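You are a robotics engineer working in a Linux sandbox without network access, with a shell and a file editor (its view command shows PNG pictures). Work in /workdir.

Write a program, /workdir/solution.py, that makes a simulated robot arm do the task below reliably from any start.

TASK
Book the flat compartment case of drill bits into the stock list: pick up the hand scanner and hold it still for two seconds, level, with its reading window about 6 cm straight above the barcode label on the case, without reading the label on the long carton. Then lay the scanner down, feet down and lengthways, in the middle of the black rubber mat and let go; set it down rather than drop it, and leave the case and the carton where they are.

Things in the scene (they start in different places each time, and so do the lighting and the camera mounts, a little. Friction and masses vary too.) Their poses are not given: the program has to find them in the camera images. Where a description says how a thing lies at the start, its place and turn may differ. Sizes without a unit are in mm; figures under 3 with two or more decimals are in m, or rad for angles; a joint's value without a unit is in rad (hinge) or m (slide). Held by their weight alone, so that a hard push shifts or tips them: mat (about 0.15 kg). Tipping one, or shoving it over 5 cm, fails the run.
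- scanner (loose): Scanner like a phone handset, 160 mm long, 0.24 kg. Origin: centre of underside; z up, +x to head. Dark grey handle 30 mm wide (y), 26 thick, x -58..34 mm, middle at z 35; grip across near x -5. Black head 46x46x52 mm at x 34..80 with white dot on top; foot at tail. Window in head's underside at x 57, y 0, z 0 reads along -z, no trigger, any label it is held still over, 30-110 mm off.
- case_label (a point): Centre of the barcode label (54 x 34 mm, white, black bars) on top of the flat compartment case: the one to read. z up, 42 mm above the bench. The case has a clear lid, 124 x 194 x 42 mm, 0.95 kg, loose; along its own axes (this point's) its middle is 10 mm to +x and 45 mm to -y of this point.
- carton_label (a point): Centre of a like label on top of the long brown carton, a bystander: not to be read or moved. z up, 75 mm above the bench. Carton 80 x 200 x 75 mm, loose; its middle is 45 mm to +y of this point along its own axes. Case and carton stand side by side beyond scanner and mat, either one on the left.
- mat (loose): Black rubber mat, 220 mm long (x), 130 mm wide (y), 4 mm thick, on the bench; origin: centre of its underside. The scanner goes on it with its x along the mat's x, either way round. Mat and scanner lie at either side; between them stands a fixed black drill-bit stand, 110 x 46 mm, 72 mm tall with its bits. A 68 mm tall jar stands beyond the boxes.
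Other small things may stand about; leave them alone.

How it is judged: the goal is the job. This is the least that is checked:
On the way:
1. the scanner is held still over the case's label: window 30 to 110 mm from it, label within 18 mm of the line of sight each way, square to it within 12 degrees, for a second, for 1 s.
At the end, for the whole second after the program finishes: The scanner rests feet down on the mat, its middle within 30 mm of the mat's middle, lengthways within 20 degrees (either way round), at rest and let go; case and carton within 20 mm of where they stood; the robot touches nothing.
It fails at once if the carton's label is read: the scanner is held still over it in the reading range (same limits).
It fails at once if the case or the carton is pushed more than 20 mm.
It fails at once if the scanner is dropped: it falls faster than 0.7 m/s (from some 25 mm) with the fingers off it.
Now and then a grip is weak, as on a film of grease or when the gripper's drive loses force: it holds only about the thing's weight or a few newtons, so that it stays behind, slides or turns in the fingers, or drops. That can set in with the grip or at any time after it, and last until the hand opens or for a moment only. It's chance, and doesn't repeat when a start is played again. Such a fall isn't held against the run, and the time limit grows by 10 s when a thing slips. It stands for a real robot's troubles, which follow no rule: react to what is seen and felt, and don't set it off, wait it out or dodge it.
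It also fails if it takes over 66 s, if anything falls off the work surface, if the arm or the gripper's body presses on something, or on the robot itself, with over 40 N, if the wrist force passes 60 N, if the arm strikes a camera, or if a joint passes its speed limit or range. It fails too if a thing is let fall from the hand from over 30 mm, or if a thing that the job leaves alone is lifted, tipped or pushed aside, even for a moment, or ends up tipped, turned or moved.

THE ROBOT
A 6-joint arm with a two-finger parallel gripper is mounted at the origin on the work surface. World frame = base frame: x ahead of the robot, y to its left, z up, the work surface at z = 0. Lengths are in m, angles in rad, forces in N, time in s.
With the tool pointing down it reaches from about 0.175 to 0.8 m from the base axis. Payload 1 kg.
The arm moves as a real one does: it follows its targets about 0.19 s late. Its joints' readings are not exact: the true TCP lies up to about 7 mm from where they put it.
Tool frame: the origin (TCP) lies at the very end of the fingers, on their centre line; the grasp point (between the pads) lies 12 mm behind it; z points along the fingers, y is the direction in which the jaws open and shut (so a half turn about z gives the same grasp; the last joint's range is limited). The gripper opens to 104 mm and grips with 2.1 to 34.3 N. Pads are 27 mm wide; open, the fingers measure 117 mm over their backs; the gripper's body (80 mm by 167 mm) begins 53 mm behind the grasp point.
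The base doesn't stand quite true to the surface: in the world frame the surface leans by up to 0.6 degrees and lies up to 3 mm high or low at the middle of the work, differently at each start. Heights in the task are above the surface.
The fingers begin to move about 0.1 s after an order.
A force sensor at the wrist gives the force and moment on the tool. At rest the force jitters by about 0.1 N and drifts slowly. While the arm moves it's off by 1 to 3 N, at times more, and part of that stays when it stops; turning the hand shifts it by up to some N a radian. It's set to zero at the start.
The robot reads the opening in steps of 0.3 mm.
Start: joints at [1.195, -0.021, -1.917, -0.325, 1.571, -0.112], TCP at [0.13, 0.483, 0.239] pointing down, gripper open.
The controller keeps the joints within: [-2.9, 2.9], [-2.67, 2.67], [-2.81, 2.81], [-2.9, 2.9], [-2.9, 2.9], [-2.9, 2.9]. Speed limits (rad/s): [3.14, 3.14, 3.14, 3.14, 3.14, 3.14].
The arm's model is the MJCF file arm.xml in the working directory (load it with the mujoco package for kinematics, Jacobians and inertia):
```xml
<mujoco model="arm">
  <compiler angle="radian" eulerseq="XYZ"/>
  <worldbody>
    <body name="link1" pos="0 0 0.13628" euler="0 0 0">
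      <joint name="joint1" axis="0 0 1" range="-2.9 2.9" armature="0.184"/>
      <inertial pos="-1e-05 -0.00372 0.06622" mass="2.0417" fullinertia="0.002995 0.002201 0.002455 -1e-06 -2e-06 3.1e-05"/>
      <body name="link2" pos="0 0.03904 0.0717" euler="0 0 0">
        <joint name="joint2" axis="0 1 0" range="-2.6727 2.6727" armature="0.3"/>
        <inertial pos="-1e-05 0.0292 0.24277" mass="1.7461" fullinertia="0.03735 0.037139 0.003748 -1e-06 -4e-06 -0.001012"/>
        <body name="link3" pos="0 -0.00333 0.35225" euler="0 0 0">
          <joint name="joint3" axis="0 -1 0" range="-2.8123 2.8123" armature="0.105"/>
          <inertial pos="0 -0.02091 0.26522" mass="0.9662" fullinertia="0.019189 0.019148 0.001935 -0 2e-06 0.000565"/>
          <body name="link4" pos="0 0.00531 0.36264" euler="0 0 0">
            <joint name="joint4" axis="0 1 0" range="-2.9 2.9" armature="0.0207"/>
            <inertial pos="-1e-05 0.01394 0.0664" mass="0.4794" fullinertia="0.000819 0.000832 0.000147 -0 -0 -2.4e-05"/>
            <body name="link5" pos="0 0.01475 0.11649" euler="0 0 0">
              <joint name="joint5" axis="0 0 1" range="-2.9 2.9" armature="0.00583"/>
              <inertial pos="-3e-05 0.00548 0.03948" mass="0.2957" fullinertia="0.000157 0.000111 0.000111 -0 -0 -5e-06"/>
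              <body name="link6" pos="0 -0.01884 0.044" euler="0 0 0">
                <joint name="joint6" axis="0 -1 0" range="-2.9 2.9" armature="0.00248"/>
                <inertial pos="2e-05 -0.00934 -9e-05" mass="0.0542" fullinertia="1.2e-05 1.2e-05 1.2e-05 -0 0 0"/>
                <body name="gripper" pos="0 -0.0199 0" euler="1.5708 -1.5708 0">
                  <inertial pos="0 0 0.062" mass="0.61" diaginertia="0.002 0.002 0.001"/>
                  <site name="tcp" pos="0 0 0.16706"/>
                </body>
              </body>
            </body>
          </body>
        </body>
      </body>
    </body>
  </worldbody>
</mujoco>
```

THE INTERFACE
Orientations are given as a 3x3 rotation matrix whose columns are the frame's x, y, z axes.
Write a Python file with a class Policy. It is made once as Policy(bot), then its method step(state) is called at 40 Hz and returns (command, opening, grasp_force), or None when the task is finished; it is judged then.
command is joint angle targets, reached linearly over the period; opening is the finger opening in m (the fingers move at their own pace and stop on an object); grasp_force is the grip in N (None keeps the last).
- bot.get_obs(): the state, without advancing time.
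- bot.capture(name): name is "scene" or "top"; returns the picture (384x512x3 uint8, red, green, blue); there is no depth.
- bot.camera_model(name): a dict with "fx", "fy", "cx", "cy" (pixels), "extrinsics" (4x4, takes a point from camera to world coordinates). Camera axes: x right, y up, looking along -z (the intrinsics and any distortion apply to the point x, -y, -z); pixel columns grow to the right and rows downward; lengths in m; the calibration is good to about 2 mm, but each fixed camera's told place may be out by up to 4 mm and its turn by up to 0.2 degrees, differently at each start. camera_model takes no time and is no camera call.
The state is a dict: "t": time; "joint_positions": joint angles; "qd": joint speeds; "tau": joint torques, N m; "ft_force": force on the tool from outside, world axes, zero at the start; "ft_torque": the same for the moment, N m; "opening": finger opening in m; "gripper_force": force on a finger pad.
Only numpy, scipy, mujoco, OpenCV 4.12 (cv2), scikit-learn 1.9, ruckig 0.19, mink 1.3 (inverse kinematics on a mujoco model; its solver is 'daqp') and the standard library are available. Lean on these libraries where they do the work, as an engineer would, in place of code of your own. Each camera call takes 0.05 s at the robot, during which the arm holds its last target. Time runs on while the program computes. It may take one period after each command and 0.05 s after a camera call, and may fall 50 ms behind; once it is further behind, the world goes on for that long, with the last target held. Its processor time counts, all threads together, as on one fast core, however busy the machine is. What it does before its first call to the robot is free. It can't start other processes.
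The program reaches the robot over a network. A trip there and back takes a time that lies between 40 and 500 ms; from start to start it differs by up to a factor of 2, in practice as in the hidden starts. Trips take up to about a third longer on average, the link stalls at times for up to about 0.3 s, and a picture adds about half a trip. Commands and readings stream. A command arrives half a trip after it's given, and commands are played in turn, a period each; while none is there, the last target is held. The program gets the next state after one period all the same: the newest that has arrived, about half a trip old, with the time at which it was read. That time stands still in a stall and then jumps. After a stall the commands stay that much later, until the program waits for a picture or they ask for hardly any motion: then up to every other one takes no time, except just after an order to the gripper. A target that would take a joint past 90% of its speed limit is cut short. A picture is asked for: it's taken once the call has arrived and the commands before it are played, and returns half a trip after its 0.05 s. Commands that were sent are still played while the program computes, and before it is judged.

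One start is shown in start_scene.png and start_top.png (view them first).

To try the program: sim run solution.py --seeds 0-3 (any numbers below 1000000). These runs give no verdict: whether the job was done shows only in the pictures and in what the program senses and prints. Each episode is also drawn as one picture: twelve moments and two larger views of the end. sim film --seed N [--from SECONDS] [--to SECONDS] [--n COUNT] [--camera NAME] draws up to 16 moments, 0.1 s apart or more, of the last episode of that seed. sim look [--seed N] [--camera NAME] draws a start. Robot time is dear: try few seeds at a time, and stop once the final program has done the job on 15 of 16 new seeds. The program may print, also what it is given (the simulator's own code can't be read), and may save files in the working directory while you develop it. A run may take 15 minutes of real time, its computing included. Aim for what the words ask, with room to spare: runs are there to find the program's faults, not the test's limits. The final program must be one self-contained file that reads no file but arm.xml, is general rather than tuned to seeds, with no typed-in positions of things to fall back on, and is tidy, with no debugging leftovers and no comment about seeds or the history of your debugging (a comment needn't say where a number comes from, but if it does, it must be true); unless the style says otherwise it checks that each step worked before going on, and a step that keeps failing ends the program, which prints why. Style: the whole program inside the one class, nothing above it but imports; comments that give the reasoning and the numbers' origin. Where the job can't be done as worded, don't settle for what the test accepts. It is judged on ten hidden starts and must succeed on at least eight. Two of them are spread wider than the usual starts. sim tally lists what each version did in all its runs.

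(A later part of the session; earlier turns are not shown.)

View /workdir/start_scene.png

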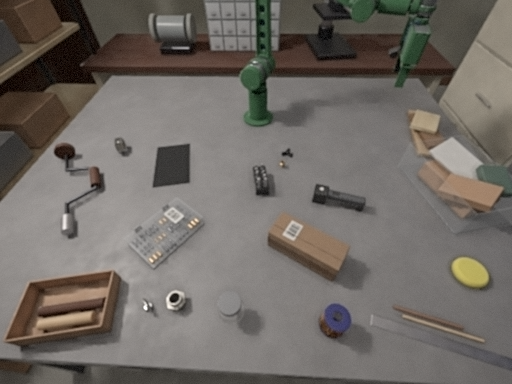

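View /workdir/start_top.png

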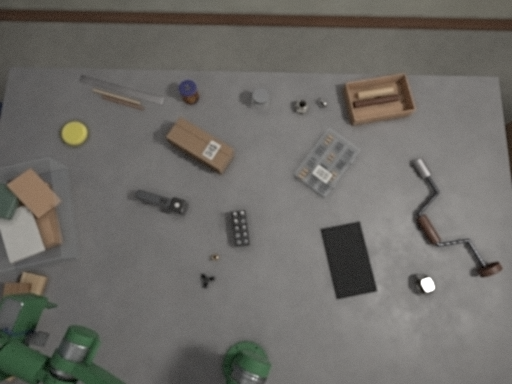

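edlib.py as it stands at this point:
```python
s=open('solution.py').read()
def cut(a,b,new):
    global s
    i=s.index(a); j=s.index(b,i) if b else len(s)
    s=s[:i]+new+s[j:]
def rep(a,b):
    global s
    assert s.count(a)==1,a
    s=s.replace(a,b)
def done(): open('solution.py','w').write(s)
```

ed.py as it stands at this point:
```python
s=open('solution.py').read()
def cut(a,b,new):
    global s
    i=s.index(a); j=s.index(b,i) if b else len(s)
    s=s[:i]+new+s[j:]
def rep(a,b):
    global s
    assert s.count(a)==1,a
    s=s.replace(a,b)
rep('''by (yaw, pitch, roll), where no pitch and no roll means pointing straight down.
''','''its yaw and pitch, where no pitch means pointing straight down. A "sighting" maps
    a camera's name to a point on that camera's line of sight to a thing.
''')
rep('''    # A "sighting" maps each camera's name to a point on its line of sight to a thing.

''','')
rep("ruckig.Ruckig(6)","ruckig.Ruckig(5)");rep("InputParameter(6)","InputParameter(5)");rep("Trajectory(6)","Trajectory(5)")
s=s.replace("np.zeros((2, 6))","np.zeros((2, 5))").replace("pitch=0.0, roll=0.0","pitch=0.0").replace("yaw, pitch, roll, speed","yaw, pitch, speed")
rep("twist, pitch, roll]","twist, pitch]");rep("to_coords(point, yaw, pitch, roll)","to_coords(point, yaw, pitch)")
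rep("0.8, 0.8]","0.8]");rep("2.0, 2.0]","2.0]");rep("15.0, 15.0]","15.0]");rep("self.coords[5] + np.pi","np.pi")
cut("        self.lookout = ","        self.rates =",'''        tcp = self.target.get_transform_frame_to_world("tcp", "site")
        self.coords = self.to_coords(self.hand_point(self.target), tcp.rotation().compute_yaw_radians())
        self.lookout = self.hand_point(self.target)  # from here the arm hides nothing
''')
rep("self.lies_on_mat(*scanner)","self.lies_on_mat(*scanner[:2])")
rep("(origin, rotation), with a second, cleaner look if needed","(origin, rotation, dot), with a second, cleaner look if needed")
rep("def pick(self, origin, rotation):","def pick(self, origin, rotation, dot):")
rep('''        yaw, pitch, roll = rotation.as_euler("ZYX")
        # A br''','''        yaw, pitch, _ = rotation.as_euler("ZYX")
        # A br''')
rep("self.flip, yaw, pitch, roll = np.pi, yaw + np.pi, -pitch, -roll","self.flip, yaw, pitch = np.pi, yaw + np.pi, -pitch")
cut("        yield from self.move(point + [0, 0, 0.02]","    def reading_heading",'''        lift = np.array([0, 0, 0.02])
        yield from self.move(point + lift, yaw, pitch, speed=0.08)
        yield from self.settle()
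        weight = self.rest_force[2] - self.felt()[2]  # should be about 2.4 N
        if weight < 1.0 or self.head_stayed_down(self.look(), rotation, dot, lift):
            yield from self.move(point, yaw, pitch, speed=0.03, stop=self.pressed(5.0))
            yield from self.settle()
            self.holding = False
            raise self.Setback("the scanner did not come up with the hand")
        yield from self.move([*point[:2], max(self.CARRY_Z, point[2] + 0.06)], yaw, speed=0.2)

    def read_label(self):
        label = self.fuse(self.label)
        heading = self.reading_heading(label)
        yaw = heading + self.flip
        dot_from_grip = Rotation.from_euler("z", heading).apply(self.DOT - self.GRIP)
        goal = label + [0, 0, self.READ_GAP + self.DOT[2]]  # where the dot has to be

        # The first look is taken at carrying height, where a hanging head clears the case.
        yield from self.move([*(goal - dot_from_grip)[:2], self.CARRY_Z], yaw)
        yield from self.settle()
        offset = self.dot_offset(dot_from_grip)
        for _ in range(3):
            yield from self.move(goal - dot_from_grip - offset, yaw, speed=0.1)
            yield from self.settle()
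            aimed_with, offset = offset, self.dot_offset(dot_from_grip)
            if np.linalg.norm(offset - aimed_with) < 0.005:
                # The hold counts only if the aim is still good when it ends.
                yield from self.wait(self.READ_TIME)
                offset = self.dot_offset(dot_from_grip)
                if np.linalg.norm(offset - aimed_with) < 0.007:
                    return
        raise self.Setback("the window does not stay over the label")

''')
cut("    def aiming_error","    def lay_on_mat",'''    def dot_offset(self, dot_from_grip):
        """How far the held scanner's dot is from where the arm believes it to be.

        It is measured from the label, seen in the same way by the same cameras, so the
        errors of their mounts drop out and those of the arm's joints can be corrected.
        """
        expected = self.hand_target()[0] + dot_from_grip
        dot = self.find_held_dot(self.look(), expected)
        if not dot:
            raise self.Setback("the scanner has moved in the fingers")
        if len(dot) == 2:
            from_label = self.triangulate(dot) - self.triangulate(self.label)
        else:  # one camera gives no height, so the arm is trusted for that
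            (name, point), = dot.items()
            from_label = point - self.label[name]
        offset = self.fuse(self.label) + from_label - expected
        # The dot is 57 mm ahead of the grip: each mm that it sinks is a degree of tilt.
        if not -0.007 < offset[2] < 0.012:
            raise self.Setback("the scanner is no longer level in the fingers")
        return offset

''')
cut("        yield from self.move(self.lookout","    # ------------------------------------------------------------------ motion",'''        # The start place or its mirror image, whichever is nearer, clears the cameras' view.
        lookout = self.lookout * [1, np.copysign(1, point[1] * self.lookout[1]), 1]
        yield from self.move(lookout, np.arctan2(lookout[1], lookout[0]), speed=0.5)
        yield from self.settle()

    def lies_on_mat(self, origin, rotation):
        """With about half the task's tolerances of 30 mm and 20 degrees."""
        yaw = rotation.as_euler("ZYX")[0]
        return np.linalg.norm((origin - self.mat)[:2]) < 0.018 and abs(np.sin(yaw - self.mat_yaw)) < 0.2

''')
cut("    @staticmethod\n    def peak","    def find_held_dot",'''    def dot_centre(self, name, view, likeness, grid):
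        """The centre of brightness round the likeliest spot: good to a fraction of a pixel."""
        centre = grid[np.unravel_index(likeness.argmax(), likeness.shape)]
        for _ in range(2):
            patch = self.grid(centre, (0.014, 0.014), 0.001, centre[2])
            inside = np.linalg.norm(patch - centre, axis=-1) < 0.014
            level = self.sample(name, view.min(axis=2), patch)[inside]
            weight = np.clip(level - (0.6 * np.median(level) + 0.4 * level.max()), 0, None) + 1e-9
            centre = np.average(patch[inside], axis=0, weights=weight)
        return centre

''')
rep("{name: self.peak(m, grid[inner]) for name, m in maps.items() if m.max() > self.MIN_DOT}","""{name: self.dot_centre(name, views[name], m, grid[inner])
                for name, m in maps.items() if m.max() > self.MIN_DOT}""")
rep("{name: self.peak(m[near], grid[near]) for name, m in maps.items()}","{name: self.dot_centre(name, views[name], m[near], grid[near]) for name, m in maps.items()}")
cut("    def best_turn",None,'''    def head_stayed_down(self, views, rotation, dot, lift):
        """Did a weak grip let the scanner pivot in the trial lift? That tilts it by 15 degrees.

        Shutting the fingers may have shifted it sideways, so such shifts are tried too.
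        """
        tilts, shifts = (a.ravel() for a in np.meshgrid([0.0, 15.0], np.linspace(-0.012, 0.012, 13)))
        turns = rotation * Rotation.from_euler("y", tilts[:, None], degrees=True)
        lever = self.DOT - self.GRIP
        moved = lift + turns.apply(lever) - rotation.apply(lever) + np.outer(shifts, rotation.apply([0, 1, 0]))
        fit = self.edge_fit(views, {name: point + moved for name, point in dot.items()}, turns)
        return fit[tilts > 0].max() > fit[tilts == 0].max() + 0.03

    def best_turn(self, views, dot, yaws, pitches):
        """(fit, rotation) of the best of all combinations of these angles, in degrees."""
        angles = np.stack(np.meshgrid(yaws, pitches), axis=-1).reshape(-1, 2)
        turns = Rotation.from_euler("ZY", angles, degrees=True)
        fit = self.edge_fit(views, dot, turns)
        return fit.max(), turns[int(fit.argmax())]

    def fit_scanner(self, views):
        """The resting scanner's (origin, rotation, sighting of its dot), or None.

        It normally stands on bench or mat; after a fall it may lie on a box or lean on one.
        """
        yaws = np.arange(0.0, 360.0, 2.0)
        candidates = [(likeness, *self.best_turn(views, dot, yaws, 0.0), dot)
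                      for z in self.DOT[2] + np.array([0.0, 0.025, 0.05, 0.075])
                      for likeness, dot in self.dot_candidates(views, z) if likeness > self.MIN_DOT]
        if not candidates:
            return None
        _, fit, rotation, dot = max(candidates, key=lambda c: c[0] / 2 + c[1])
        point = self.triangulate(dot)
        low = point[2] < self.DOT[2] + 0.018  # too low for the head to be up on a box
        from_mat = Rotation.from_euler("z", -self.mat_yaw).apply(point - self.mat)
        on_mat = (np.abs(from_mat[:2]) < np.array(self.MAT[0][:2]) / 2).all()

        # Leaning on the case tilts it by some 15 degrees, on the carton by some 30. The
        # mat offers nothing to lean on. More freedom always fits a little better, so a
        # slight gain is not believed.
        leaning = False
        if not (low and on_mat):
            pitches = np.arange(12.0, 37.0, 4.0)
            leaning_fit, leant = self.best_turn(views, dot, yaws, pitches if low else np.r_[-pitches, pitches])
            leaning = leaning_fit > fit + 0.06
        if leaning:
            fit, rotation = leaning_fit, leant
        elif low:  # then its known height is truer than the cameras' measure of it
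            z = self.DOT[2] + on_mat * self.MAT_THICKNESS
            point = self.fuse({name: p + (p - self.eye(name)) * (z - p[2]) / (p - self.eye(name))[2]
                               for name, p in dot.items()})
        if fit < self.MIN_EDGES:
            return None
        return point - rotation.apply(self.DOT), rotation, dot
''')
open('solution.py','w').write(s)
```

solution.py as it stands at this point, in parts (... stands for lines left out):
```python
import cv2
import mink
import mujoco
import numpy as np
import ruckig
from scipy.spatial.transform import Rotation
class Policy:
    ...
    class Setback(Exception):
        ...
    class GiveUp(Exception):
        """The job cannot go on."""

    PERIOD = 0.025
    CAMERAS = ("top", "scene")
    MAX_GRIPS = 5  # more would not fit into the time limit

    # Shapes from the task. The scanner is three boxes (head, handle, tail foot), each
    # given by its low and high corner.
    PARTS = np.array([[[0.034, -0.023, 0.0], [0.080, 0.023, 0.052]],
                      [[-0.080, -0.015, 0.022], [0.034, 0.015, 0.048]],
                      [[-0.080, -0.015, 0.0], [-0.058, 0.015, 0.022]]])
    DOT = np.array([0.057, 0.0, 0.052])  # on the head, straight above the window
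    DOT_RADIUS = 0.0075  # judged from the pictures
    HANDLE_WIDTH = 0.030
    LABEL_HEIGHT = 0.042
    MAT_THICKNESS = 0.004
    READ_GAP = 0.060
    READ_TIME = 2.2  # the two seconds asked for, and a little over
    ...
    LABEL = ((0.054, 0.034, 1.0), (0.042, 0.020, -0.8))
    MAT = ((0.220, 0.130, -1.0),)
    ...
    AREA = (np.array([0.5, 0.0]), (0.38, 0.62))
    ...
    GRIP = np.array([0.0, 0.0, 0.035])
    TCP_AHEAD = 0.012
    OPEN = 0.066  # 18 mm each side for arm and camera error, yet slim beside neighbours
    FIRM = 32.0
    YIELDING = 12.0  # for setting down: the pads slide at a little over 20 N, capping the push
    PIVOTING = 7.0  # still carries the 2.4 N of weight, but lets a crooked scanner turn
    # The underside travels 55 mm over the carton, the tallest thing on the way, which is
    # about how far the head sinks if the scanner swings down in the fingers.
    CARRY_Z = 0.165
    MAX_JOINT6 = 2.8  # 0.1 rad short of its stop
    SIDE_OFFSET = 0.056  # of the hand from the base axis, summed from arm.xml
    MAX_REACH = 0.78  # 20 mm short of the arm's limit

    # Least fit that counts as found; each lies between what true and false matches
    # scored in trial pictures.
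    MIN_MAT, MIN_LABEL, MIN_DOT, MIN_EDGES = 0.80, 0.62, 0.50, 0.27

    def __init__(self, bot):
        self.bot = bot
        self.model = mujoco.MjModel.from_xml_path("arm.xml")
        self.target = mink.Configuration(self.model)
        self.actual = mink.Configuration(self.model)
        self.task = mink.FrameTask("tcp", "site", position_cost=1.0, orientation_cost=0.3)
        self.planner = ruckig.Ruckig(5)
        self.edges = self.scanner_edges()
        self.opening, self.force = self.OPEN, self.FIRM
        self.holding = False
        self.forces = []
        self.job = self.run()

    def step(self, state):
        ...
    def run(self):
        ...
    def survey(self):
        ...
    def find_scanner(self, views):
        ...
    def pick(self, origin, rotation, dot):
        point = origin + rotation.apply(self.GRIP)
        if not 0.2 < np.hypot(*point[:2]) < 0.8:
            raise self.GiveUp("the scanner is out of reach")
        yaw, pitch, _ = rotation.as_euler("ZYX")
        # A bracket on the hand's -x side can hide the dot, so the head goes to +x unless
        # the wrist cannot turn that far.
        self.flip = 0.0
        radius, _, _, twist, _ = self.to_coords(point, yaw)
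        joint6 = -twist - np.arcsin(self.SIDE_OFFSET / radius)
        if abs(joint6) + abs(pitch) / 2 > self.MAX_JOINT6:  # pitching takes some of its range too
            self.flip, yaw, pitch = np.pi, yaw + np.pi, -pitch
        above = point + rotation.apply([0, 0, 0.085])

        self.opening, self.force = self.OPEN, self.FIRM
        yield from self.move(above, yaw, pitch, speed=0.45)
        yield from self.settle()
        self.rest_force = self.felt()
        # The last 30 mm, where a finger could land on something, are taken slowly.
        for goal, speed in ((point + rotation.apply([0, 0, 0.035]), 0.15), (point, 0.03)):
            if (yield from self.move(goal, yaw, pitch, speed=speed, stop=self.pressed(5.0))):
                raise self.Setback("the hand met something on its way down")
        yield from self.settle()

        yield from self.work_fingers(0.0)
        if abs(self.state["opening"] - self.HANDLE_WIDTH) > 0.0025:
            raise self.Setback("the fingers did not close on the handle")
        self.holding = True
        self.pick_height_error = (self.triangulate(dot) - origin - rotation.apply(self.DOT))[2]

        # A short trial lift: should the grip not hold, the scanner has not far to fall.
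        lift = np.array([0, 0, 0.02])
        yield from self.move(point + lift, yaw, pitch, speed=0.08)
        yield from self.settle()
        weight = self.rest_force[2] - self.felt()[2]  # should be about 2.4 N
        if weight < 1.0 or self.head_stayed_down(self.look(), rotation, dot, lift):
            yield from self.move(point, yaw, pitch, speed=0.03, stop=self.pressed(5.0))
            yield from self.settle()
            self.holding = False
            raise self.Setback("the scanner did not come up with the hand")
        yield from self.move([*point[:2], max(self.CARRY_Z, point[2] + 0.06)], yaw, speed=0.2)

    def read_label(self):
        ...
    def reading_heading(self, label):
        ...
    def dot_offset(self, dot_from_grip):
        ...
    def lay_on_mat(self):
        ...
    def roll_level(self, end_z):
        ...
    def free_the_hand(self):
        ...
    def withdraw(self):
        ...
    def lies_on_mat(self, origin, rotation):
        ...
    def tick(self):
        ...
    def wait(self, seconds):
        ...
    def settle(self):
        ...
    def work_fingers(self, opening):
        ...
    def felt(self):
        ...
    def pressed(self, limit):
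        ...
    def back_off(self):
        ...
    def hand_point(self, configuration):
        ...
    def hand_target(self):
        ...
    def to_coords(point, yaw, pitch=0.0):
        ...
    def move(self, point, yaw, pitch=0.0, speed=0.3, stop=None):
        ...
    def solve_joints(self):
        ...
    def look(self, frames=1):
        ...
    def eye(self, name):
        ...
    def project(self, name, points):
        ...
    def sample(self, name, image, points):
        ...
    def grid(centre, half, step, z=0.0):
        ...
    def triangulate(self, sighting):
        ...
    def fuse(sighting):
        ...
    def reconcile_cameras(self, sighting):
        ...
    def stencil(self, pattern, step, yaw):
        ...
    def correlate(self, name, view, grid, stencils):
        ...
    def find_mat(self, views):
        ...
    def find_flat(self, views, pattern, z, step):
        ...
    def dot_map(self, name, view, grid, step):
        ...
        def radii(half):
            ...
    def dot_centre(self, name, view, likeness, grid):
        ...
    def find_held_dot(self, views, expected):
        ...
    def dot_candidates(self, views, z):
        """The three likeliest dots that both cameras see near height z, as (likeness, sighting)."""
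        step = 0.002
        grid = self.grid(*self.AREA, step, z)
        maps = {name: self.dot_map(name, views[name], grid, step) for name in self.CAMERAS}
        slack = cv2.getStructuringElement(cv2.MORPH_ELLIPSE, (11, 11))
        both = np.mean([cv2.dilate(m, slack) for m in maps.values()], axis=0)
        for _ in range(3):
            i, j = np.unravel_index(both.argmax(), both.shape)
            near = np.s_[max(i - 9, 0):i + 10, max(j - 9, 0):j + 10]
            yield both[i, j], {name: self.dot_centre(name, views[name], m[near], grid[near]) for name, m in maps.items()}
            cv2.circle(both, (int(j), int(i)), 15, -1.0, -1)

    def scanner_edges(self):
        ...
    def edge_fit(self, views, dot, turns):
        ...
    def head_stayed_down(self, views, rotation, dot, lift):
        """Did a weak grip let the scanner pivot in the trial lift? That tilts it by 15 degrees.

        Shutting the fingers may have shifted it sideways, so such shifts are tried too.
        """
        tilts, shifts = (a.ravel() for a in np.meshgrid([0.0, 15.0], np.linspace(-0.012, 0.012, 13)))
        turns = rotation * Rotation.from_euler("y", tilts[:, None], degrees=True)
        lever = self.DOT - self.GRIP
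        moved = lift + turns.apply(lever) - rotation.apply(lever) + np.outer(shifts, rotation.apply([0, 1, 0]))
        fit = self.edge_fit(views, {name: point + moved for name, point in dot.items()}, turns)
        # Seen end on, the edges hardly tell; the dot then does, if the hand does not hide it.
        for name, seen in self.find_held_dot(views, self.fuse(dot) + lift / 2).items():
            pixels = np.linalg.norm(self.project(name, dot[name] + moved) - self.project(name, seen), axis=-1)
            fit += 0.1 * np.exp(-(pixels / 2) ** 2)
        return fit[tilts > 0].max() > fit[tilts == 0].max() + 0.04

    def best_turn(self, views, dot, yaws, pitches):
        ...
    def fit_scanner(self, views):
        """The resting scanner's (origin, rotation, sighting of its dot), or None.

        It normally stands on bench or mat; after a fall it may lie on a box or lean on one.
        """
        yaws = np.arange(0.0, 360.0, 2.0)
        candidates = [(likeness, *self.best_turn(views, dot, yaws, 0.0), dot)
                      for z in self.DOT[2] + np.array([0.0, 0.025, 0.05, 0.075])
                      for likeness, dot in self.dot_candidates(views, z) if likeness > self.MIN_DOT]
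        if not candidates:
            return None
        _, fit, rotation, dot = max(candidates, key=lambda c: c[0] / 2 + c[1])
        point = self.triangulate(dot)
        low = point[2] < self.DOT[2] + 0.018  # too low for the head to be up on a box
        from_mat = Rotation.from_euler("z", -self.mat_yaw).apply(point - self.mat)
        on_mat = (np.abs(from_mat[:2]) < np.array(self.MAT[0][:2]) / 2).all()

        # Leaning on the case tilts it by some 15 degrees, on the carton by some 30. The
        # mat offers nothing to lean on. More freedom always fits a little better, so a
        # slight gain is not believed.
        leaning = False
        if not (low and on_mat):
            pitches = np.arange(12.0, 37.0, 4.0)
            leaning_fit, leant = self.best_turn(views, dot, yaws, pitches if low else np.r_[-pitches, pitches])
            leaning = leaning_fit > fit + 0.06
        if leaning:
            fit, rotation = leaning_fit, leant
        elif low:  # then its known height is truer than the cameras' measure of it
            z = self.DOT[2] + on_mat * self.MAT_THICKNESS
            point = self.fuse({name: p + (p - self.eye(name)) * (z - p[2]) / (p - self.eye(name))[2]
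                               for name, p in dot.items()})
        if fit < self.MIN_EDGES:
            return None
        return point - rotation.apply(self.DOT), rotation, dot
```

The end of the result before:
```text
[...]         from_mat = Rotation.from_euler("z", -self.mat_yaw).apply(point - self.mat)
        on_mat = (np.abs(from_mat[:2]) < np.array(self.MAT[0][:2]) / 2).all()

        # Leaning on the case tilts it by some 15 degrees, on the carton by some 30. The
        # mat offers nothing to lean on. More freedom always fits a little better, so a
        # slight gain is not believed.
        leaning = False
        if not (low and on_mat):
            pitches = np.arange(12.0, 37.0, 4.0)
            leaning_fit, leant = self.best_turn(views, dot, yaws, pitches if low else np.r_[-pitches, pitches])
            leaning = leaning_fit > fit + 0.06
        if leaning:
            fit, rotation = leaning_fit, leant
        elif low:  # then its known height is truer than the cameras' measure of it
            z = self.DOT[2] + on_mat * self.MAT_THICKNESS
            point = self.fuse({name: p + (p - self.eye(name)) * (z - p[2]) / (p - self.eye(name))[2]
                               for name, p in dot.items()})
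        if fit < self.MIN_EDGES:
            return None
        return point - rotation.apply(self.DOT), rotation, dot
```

```bash
cd /workdir; python - <<'E'
from edlib import *
rep("""    # Least fit that counts as found; each lies between what true and false matches
    # scored in trial pictures.
""","""    # Least fit that counts as found; each lies somewhat below the poorest true match in
    # sample pictures. Where there are several matches, the best one is taken.
""")
rep("    # given by its low and high corner.\n","    # given by its low and high corner; the foot's width is judged from the pictures.\n")
rep("# on the head, straight above the window","# the middle of the head's top, so above the window")
rep("The last 30 mm, where a finger could land on something,","The last 35 mm, where a finger could land on the handle,")
rep("        self.holding = False\n        self.forces","        self.holding = False\n        self.looked_crooked = False\n        self.forces")
rep("""        if weight < 1.0 or self.head_stayed_down(self.look(), rotation, dot, lift):
""","""        # The pictures may not veto two grips running, since a misleading shadow would do so
        # for ever; a real tilt is still caught over the label or on the mat.
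        self.looked_crooked = not self.looked_crooked and self.head_stayed_down(self.look(), rotation, dot, lift)
        if weight < 1.0 or self.looked_crooked:
""")
rep(".max() + 0.04",".max() + 0.03")
rep("""            yield both[i, j], {name: self.dot_centre(name, views[name], m[near], grid[near]) for name, m in maps.items()}
""","""            yield both[i, j], {name: self.dot_centre(name, views[name], m[near], grid[near])
                               for name, m in maps.items()}
""")
cut("        elif low:  # then",None,'''        if fit < self.MIN_EDGES:
            return None

        # Standing on bench or mat, its known height is truer than the cameras' measure of it.
        z = self.DOT[2] + on_mat * self.MAT_THICKNESS if low and not leaning else point[2]
        rays = {name: p - self.eye(name) for name, p in dot.items()}
        dot = {name: dot[name] + ray * (z - dot[name][2]) / ray[2] for name, ray in rays.items()}
        return self.fuse(dot) - rotation.apply(self.DOT), rotation, dot
''')
done()
E
sed -n 305,405p solution.py; sim run solution.py --seeds 1000-1007 | grep -v printed
```

```text
                return

    def free_the_hand(self):
        """After a setback. A scanner still held goes onto the mat, a spot known to be clear."""
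        try:
            if self.holding:
                yield from self.lay_on_mat()
        except self.Setback as why:
            print(f"{self.state['t']:.1f} s: {why}")
        self.holding = False
        yield from self.work_fingers(self.OPEN)

    def withdraw(self):
        point, yaw = self.hand_target()
        yield from self.move([*point[:2], max(point[2] + 0.02, 0.15)], yaw)
        # The start place or its mirror image, whichever is nearer, clears the cameras' view.
        lookout = self.lookout * [1, np.copysign(1, point[1] * self.lookout[1]), 1]
        yield from self.move(lookout, np.arctan2(lookout[1], lookout[0]), speed=0.5)
        yield from self.settle()

    def lies_on_mat(self, origin, rotation):
        """With about half the task's tolerances of 30 mm and 20 degrees."""
        yaw = rotation.as_euler("ZYX")[0]
        return np.linalg.norm((origin - self.mat)[:2]) < 0.018 and abs(np.sin(yaw - self.mat_yaw)) < 0.2

    # ------------------------------------------------------------------ motion and touch

    def tick(self):
        yield
        if self.holding and self.state["opening"] < self.HANDLE_WIDTH / 2:
            self.holding = False
            raise self.Setback("the scanner has slipped out of the fingers")

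    def wait(self, seconds):
        for _ in range(round(seconds / self.PERIOD)):
            yield from self.tick()

    def settle(self):
        """Waits until the joints report that the arm has arrived, for 1.5 s at most."""
        calm = 0
        for _ in range(60):
            yield from self.tick()
            lag = np.abs(self.state["joint_positions"] - self.target.q).max()
            calm = calm + 1 if lag < 0.004 and np.abs(self.state["qd"]).max() < 0.02 else 0
            if calm >= 6:
                return

    def work_fingers(self, opening):
        """Opens or shuts the fingers and waits until they have stopped, for 2 s at most."""
        self.opening = opening
        seen = []
        for _ in range(80):
            yield from self.tick()
            now = self.state["opening"]
            seen.append(now)
            there = abs(now - opening) < 0.002 or (opening < now and self.state["gripper_force"] > 1.0)
            if there and len(seen) > 8 and np.ptp(seen[-8:]) < 0.0005:
                return

    def felt(self):
        return np.mean(self.forces, axis=0)

    def pressed(self, limit):
        return lambda: self.state["ft_force"][2] - self.rest_force[2] > limit

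    def back_off(self):
        """Takes back the commands that were under way when contact was felt."""
        point, yaw = self.hand_target()
        self.actual.update(np.array(self.state["joint_positions"]))
        yield from self.move([*point[:2], self.hand_point(self.actual)[2]], yaw, speed=0.05)
        yield from self.wait(0.2)

    def hand_point(self, configuration):
        tcp = configuration.get_transform_frame_to_world("tcp", "site")
        return tcp.apply(np.array([0.0, 0.0, -self.TCP_AHEAD]))

    def hand_target(self):
        radius, azimuth, z, twist = self.coords[:4]
        return np.array([radius * np.cos(azimuth), radius * np.sin(azimuth), z]), azimuth + twist

    @staticmethod
    def to_coords(point, yaw, pitch=0.0):
        """Cylindrical coordinates: paths curve round the base and joint 6 never wraps."""
        azimuth = np.arctan2(point[1], point[0])
        twist = (yaw - azimuth + np.pi) % (2 * np.pi) - np.pi
        return np.array([np.hypot(point[0], point[1]), azimuth, point[2], twist, pitch])

    def move(self, point, yaw, pitch=0.0, speed=0.3, stop=None):
        """A jerk-limited move; returns True if `stop` cut it short."""
        plan = ruckig.InputParameter(5)
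        plan.current_position = self.coords
        plan.target_position = self.to_coords(point, yaw, pitch)
        # Gentle enough (0.1 g) to add little to the load on the grip.
        plan.max_velocity = [speed, speed / 0.4, speed, 1.6, 0.8]
        plan.max_acceleration = [1.0, 1.8, 1.0, 4.0, 2.0]
        plan.max_jerk = [8.0, 14.0, 8.0, 30.0, 15.0]
        plan.synchronization = ruckig.Synchronization.Phase
        path = ruckig.Trajectory(5)
        self.planner.calculate(plan, path)
        for t in np.arange(self.PERIOD, path.duration + self.PERIOD, self.PERIOD):
            self.coords = np.array(path.at_time(min(t, path.duration))[0])
seed 1000: ran (27.12 s, 1.93 s of it while the program computed)
  peaks (forces smoothed over 0.04 s; joint_speed as a share of its limit): {'wrist_N': 9.03, 'joint_speed': 0.5}
    Done: the label was read and the scanner lies on the mat.
seed 1001: ran (39.92 s, 2.83 s of it while the program computed)
  peaks (forces smoothed over 0.04 s; joint_speed as a share of its limit): {'wrist_N': 8.89, 'joint_speed': 0.52}
    8.3 s: the scanner has slipped out of the fingers
    Done: the label was read and the scanner lies on the mat.
seed 1002: ran (27.37 s, 1.78 s of it while the program computed)
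  peaks (forces smoothed over 0.04 s; joint_speed as a share of its limit): {'wrist_N': 18.97, 'joint_speed': 0.5}
    Done: the label was read and the scanner lies on the mat.
seed 1003: ran (31.3 s, 1.81 s of it while the program computed)
  peaks (forces smoothed over 0.04 s; joint_speed as a share of its limit): {'wrist_N': 11.62, 'joint_speed': 0.52}
    Done: the label was read and the scanner lies on the mat.
seed 1004: ran (28.27 s, 1.55 s of it while the program computed)
  peaks (forces smoothed over 0.04 s; joint_speed as a share of its limit): {'wrist_N': 9.72, 'joint_speed': 0.48}
    Done: the label was read and the scanner lies on the mat.
seed 1005: ran (27.69 s, 1.55 s of it while the program computed)
  peaks (forces smoothed over 0.04 s; joint_speed as a share of its limit): {'wrist_N': 17.55, 'joint_speed': 0.44}
    Done: the label was read and the scanner lies on the mat.
seed 1006: ran (28.78 s, 1.57 s of it while the program computed)
  peaks (forces smoothed over 0.04 s; joint_speed as a share of its limit): {'wrist_N': 10.76, 'joint_speed': 0.53}
    Done: the label was read and the scanner lies on the mat.
seed 1007: ran (27.58 s, 1.68 s of it while the program computed)
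  peaks (forces smoothed over 0.04 s; joint_speed as a share of its limit): {'wrist_N': 16.53, 'joint_speed': 0.53}
    Done: the label was read and the scanner lies on the mat.
seed 1000 drawn, picture: /workdir/pics/film_68_1000.png
seed 1001 drawn, picture: /workdir/pics/film_68_1001.png
seed 1002 drawn, picture: /workdir/pics/film_68_1002.png
seed 1003 drawn, picture: /workdir/pics/film_68_1003.png
seed 1004 drawn, picture: /workdir/pics/film_68_1004.png
seed 1005 drawn, picture: /workdir/pics/film_68_1005.png
seed 1006 drawn, picture: /workdir/pics/film_68_1006.png
seed 1007 drawn, picture: /workdir/pics/film_68_1007.png
8 run
```

```bash
cd /workdir; sim film --seed 1001 --from 5.5 --to 9.5 --n 12; sim run solution.py --seeds 1008-1015 | grep -v -E "printed|drawn"; ls pics | tail -20
```

View /workdir/pics/film_68_1001.png

```text
picture: /workdir/pics/part_2_1001.png
seed 1008: ran (29.09 s, 1.65 s of it while the program computed)
  peaks (forces smoothed over 0.04 s; joint_speed as a share of its limit): {'wrist_N': 11.96, 'joint_speed': 0.51}
    Done: the label was read and the scanner lies on the mat.
seed 1009: ran (28.64 s, 1.59 s of it while the program computed)
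  peaks (forces smoothed over 0.04 s; joint_speed as a share of its limit): {'wrist_N': 12.07, 'joint_speed': 0.5}
    Done: the label was read and the scanner lies on the mat.
seed 1010: ran (30.81 s, 1.71 s of it while the program computed)
  peaks (forces smoothed over 0.04 s; joint_speed as a share of its limit): {'wrist_N': 13.45, 'joint_speed': 0.52}
    Done: the label was read and the scanner lies on the mat.
seed 1011: ran (30.21 s, 1.61 s of it while the program computed)
  peaks (forces smoothed over 0.04 s; joint_speed as a share of its limit): {'wrist_N': 17.2, 'joint_speed': 0.52}
    Done: the label was read and the scanner lies on the mat.
seed 1012: ran (30.09 s, 1.65 s of it while the program computed)
  peaks (forces smoothed over 0.04 s; joint_speed as a share of its limit): {'wrist_N': 14.03, 'joint_speed': 0.52}
    Done: the label was read and the scanner lies on the mat.
seed 1013: ran (27.84 s, 1.53 s of it while the program computed)
  peaks (forces smoothed over 0.04 s; joint_speed as a share of its limit): {'wrist_N': 14.25, 'joint_speed': 0.43}
    Done: the label was read and the scanner lies on the mat.
seed 1014: ran (27.12 s, 1.39 s of it while the program computed)
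  peaks (forces smoothed over 0.04 s; joint_speed as a share of its limit): {'wrist_N': 11.24, 'joint_speed': 0.5}
    Done: the label was read and the scanner lies on the mat.
seed 1015: ran (28.47 s, 1.48 s of it while the program computed)
  peaks (forces smoothed over 0.04 s; joint_speed as a share of its limit): {'wrist_N': 14.7, 'joint_speed': 0.52}
    Done: the label was read and the scanner lies on the mat.
8 run
film_68_1001.png
film_68_1002.png
film_68_1003.png
film_68_1004.png
film_68_1005.png
film_68_1006.png
film_68_1007.png
film_76_1008.png
film_76_1009.png
film_76_1010.png
film_76_1011.png
film_76_1012.png
film_76_1013.png
film_76_1014.png
film_76_1015.png
look_1.png
look_2.png
part_0_24.png
part_1_25.png
part_2_1001.png
```

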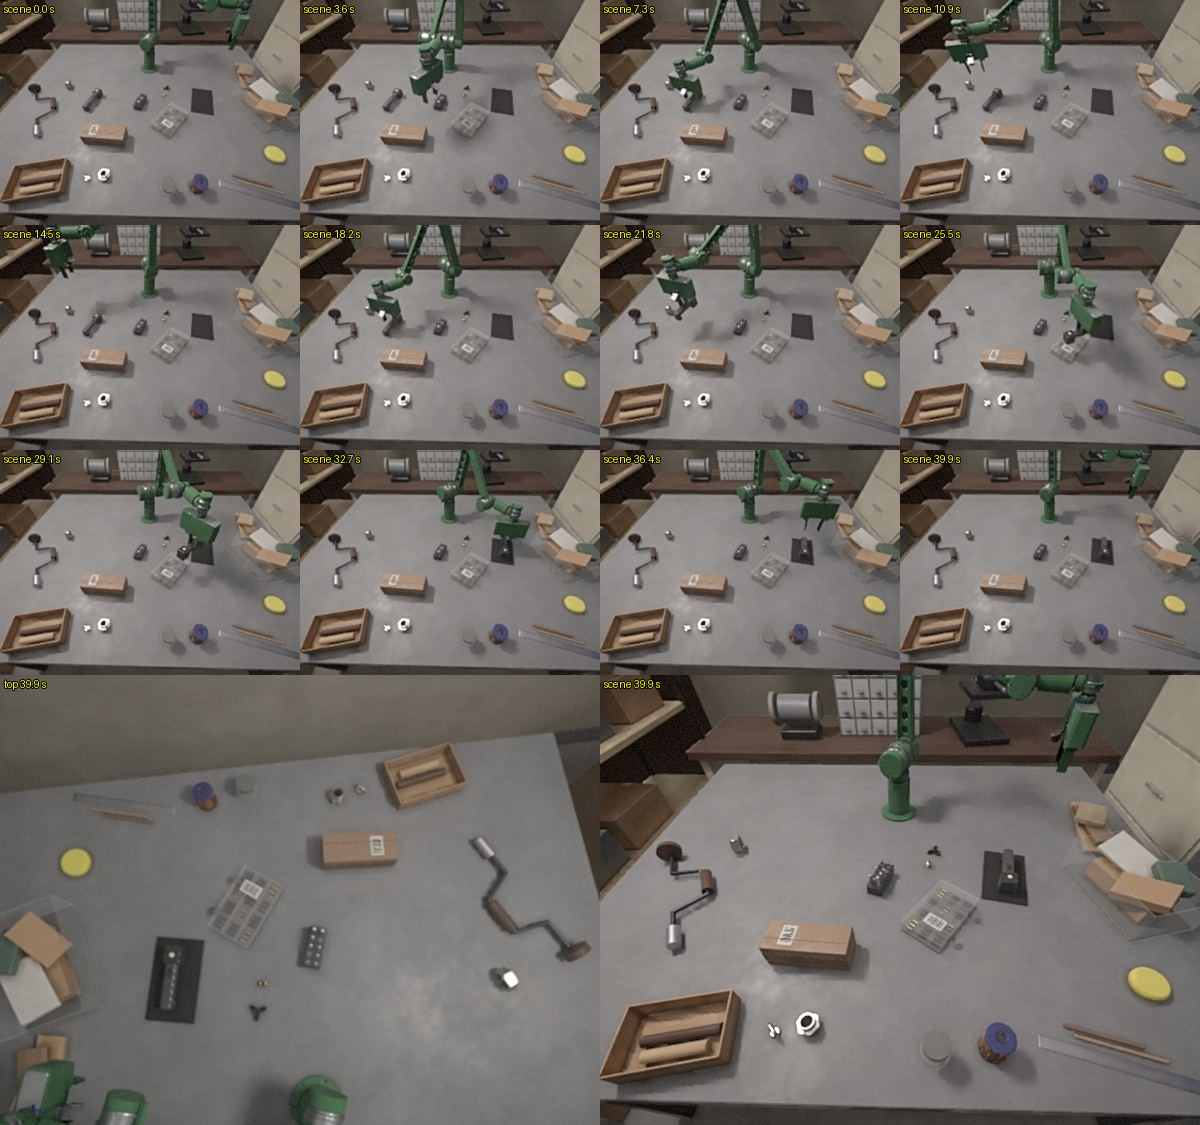

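```bash
cd /workdir; python - <<'E'
import cv2,glob,numpy as np
T=[]
for s in range(1000,1016):
    im=cv2.imread(glob.glob(f'pics/film_*_{s}.png')[0])
    def fr(i): 
        r,c=divmod(i,4); return cv2.resize(im[r*225+45:r*225+195,c*300+45:c*300+255],(266,190),interpolation=cv2.INTER_CUBIC)
    t=np.hstack([fr(0),fr(7 if s==1001 else 5),fr(11),cv2.resize(im[675+130:675+380,110:460],(200,190))]);cv2.putText(t,str(s),(3,14),0,.5,(0,255,255));T.append(t)
cv2.imwrite('t.png',(np.vstack([np.hstack(T[i:i+2]) for i in range(0,16,2)])*1.3).clip(0,255).astype('u1'))
E
sim tally solution.py; sim tally | tail -30
```

View /workdir/t.png

View /workdir/pics/part_2_1001.png

```text
versions 1-4: 40 runs
version 5, dev.py: 8 runs, on seeds 12-19; peak wrist force 27 N, highest fall 0 mm, largest shift of a thing to be left alone 0 mm
version 6, inj_weak_20.py: 1 runs, on seeds 20; peak wrist force 27 N, highest fall 0 mm, largest shift of a thing to be left alone 0 mm
version 7, inj_weak_21.py: 1 runs, on seeds 21; peak wrist force 15 N, highest fall 0 mm, largest shift of a thing to be left alone 0 mm
version 8, inj_drop_22.py: 1 runs, on seeds 22; peak wrist force 15 N, highest fall 83 mm, largest shift of a thing to be left alone 2 mm
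version 9, inj_drop_23.py: 1 runs, on seeds 23; peak wrist force 4 N, highest fall 40 mm, largest shift of a thing to be left alone 1 mm
version 10, inj_swing_24-25.py: 2 runs, on seeds 24-25; peak wrist force 38 N, highest fall 16 mm, largest shift of a thing to be left alone 0 mm
version 11, inj_drop_26-27.py: 2 runs, on seeds 26-27; peak wrist force 6 N, highest fall 38 mm, largest shift of a thing to be left alone 0 mm
version 12, inj_drop_5.py: 1 runs, on seeds 5; peak wrist force 4 N, highest fall 97 mm, largest shift of a thing to be left alone 2 mm
version 13, inj_swing_25.py: 1 runs, on seeds 25; peak wrist force 43 N, highest fall 17 mm, largest shift of a thing to be left alone 0 mm
version 14, inj_swing_24.py: 1 runs, on seeds 24; peak wrist force 15 N, highest fall 0 mm, largest shift of a thing to be left alone 0 mm
version 15, inj_weak_7.py: 1 runs, on seeds 7; peak wrist force 4 N, highest fall 0 mm, largest shift of a thing to be left alone 0 mm
version 16, solution.py as it stands: 16 runs, on seeds 1000-1015; peak wrist force 19 N, highest fall 0 mm, largest shift of a thing to be left alone 0 mm
versions 1-4: 40 runs
version 5, dev.py: 8 runs, on seeds 12-19; peak wrist force 27 N, highest fall 0 mm, largest shift of a thing to be left alone 0 mm
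version 6, inj_weak_20.py: 1 runs, on seeds 20; peak wrist force 27 N, highest fall 0 mm, largest shift of a thing to be left alone 0 mm
version 7, inj_weak_21.py: 1 runs, on seeds 21; peak wrist force 15 N, highest fall 0 mm, largest shift of a thing to be left alone 0 mm
version 8, inj_drop_22.py: 1 runs, on seeds 22; peak wrist force 15 N, highest fall 83 mm, largest shift of a thing to be left alone 2 mm
version 9, inj_drop_23.py: 1 runs, on seeds 23; peak wrist force 4 N, highest fall 40 mm, largest shift of a thing to be left alone 1 mm
version 10, inj_swing_24-25.py: 2 runs, on seeds 24-25; peak wrist force 38 N, highest fall 16 mm, largest shift of a thing to be left alone 0 mm
version 11, inj_drop_26-27.py: 2 runs, on seeds 26-27; peak wrist force 6 N, highest fall 38 mm, largest shift of a thing to be left alone 0 mm
version 12, inj_drop_5.py: 1 runs, on seeds 5; peak wrist force 4 N, highest fall 97 mm, largest shift of a thing to be left alone 2 mm
version 13, inj_swing_25.py: 1 runs, on seeds 25; peak wrist force 43 N, highest fall 17 mm, largest shift of a thing to be left alone 0 mm
version 14, inj_swing_24.py: 1 runs, on seeds 24; peak wrist force 15 N, highest fall 0 mm, largest shift of a thing to be left alone 0 mm
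version 15, inj_weak_7.py: 1 runs, on seeds 7; peak wrist force 4 N, highest fall 0 mm, largest shift of a thing to be left alone 0 mm
version 16, solution.py as it stands: 16 runs, on seeds 1000-1015; peak wrist force 19 N, highest fall 0 mm, largest shift of a thing to be left alone 0 mm
```

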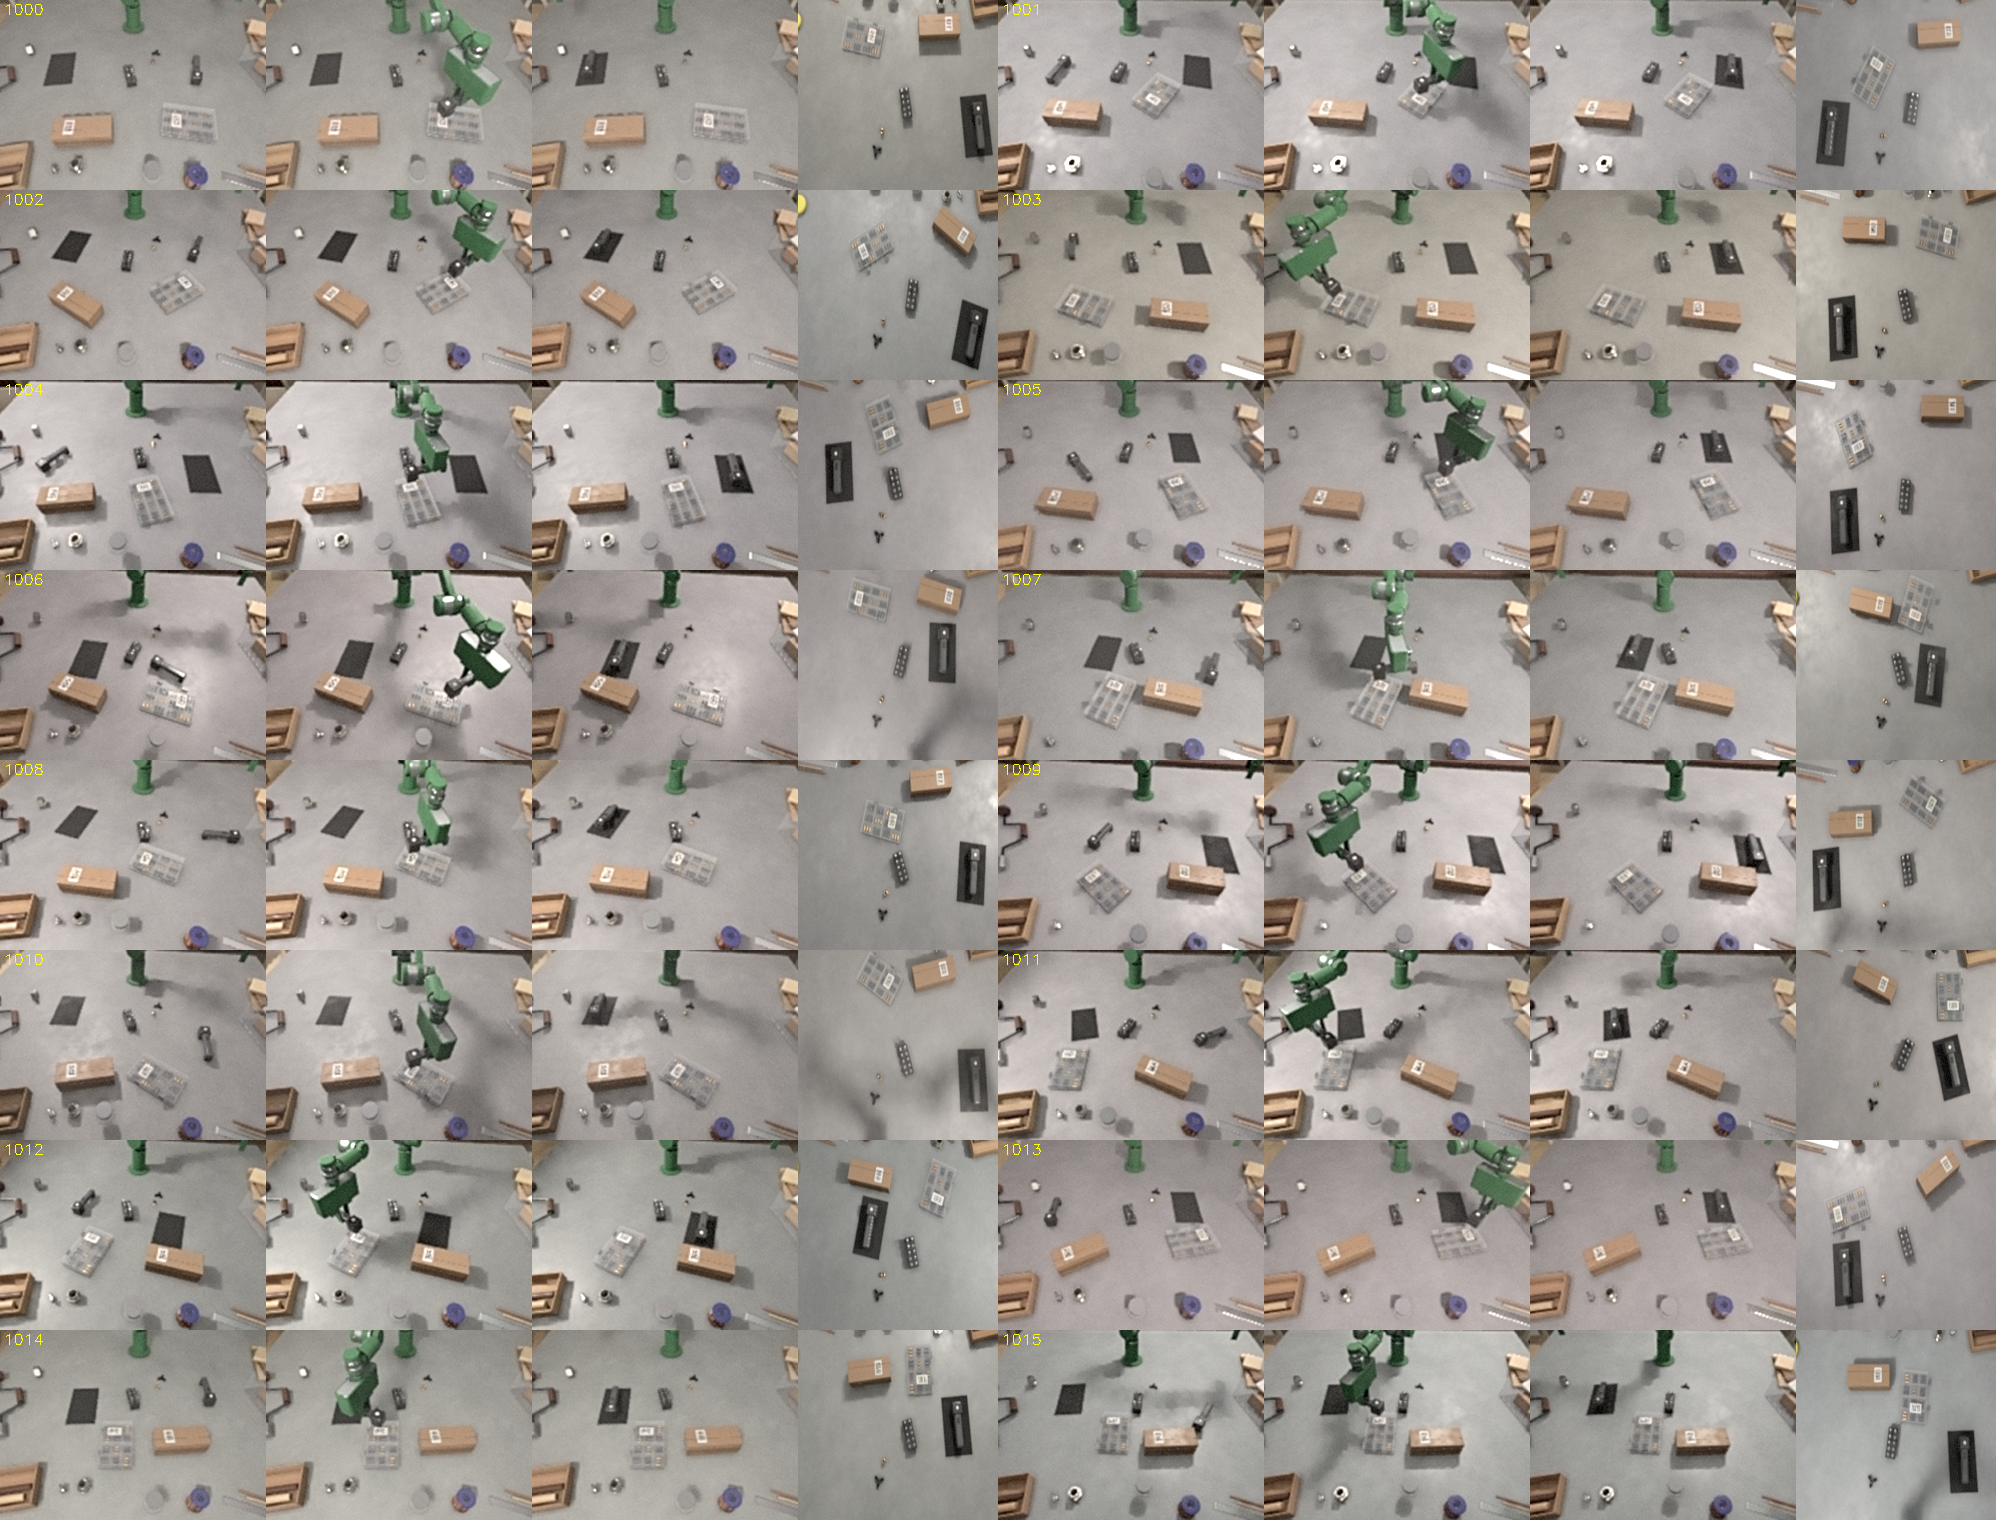

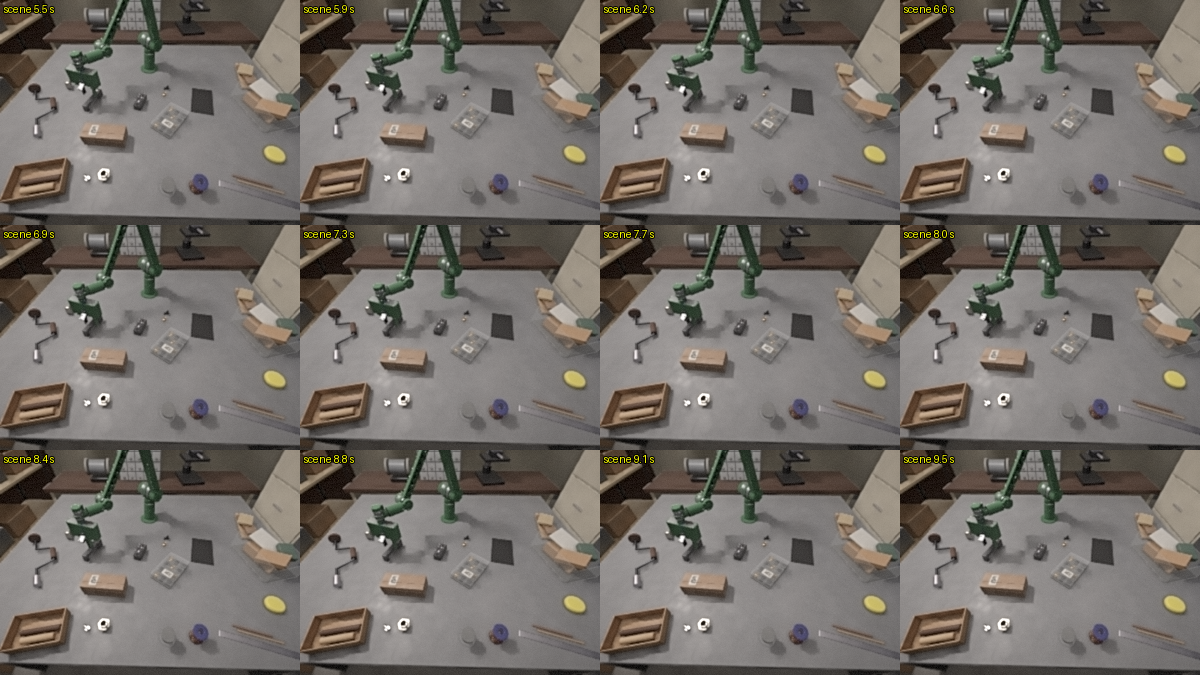

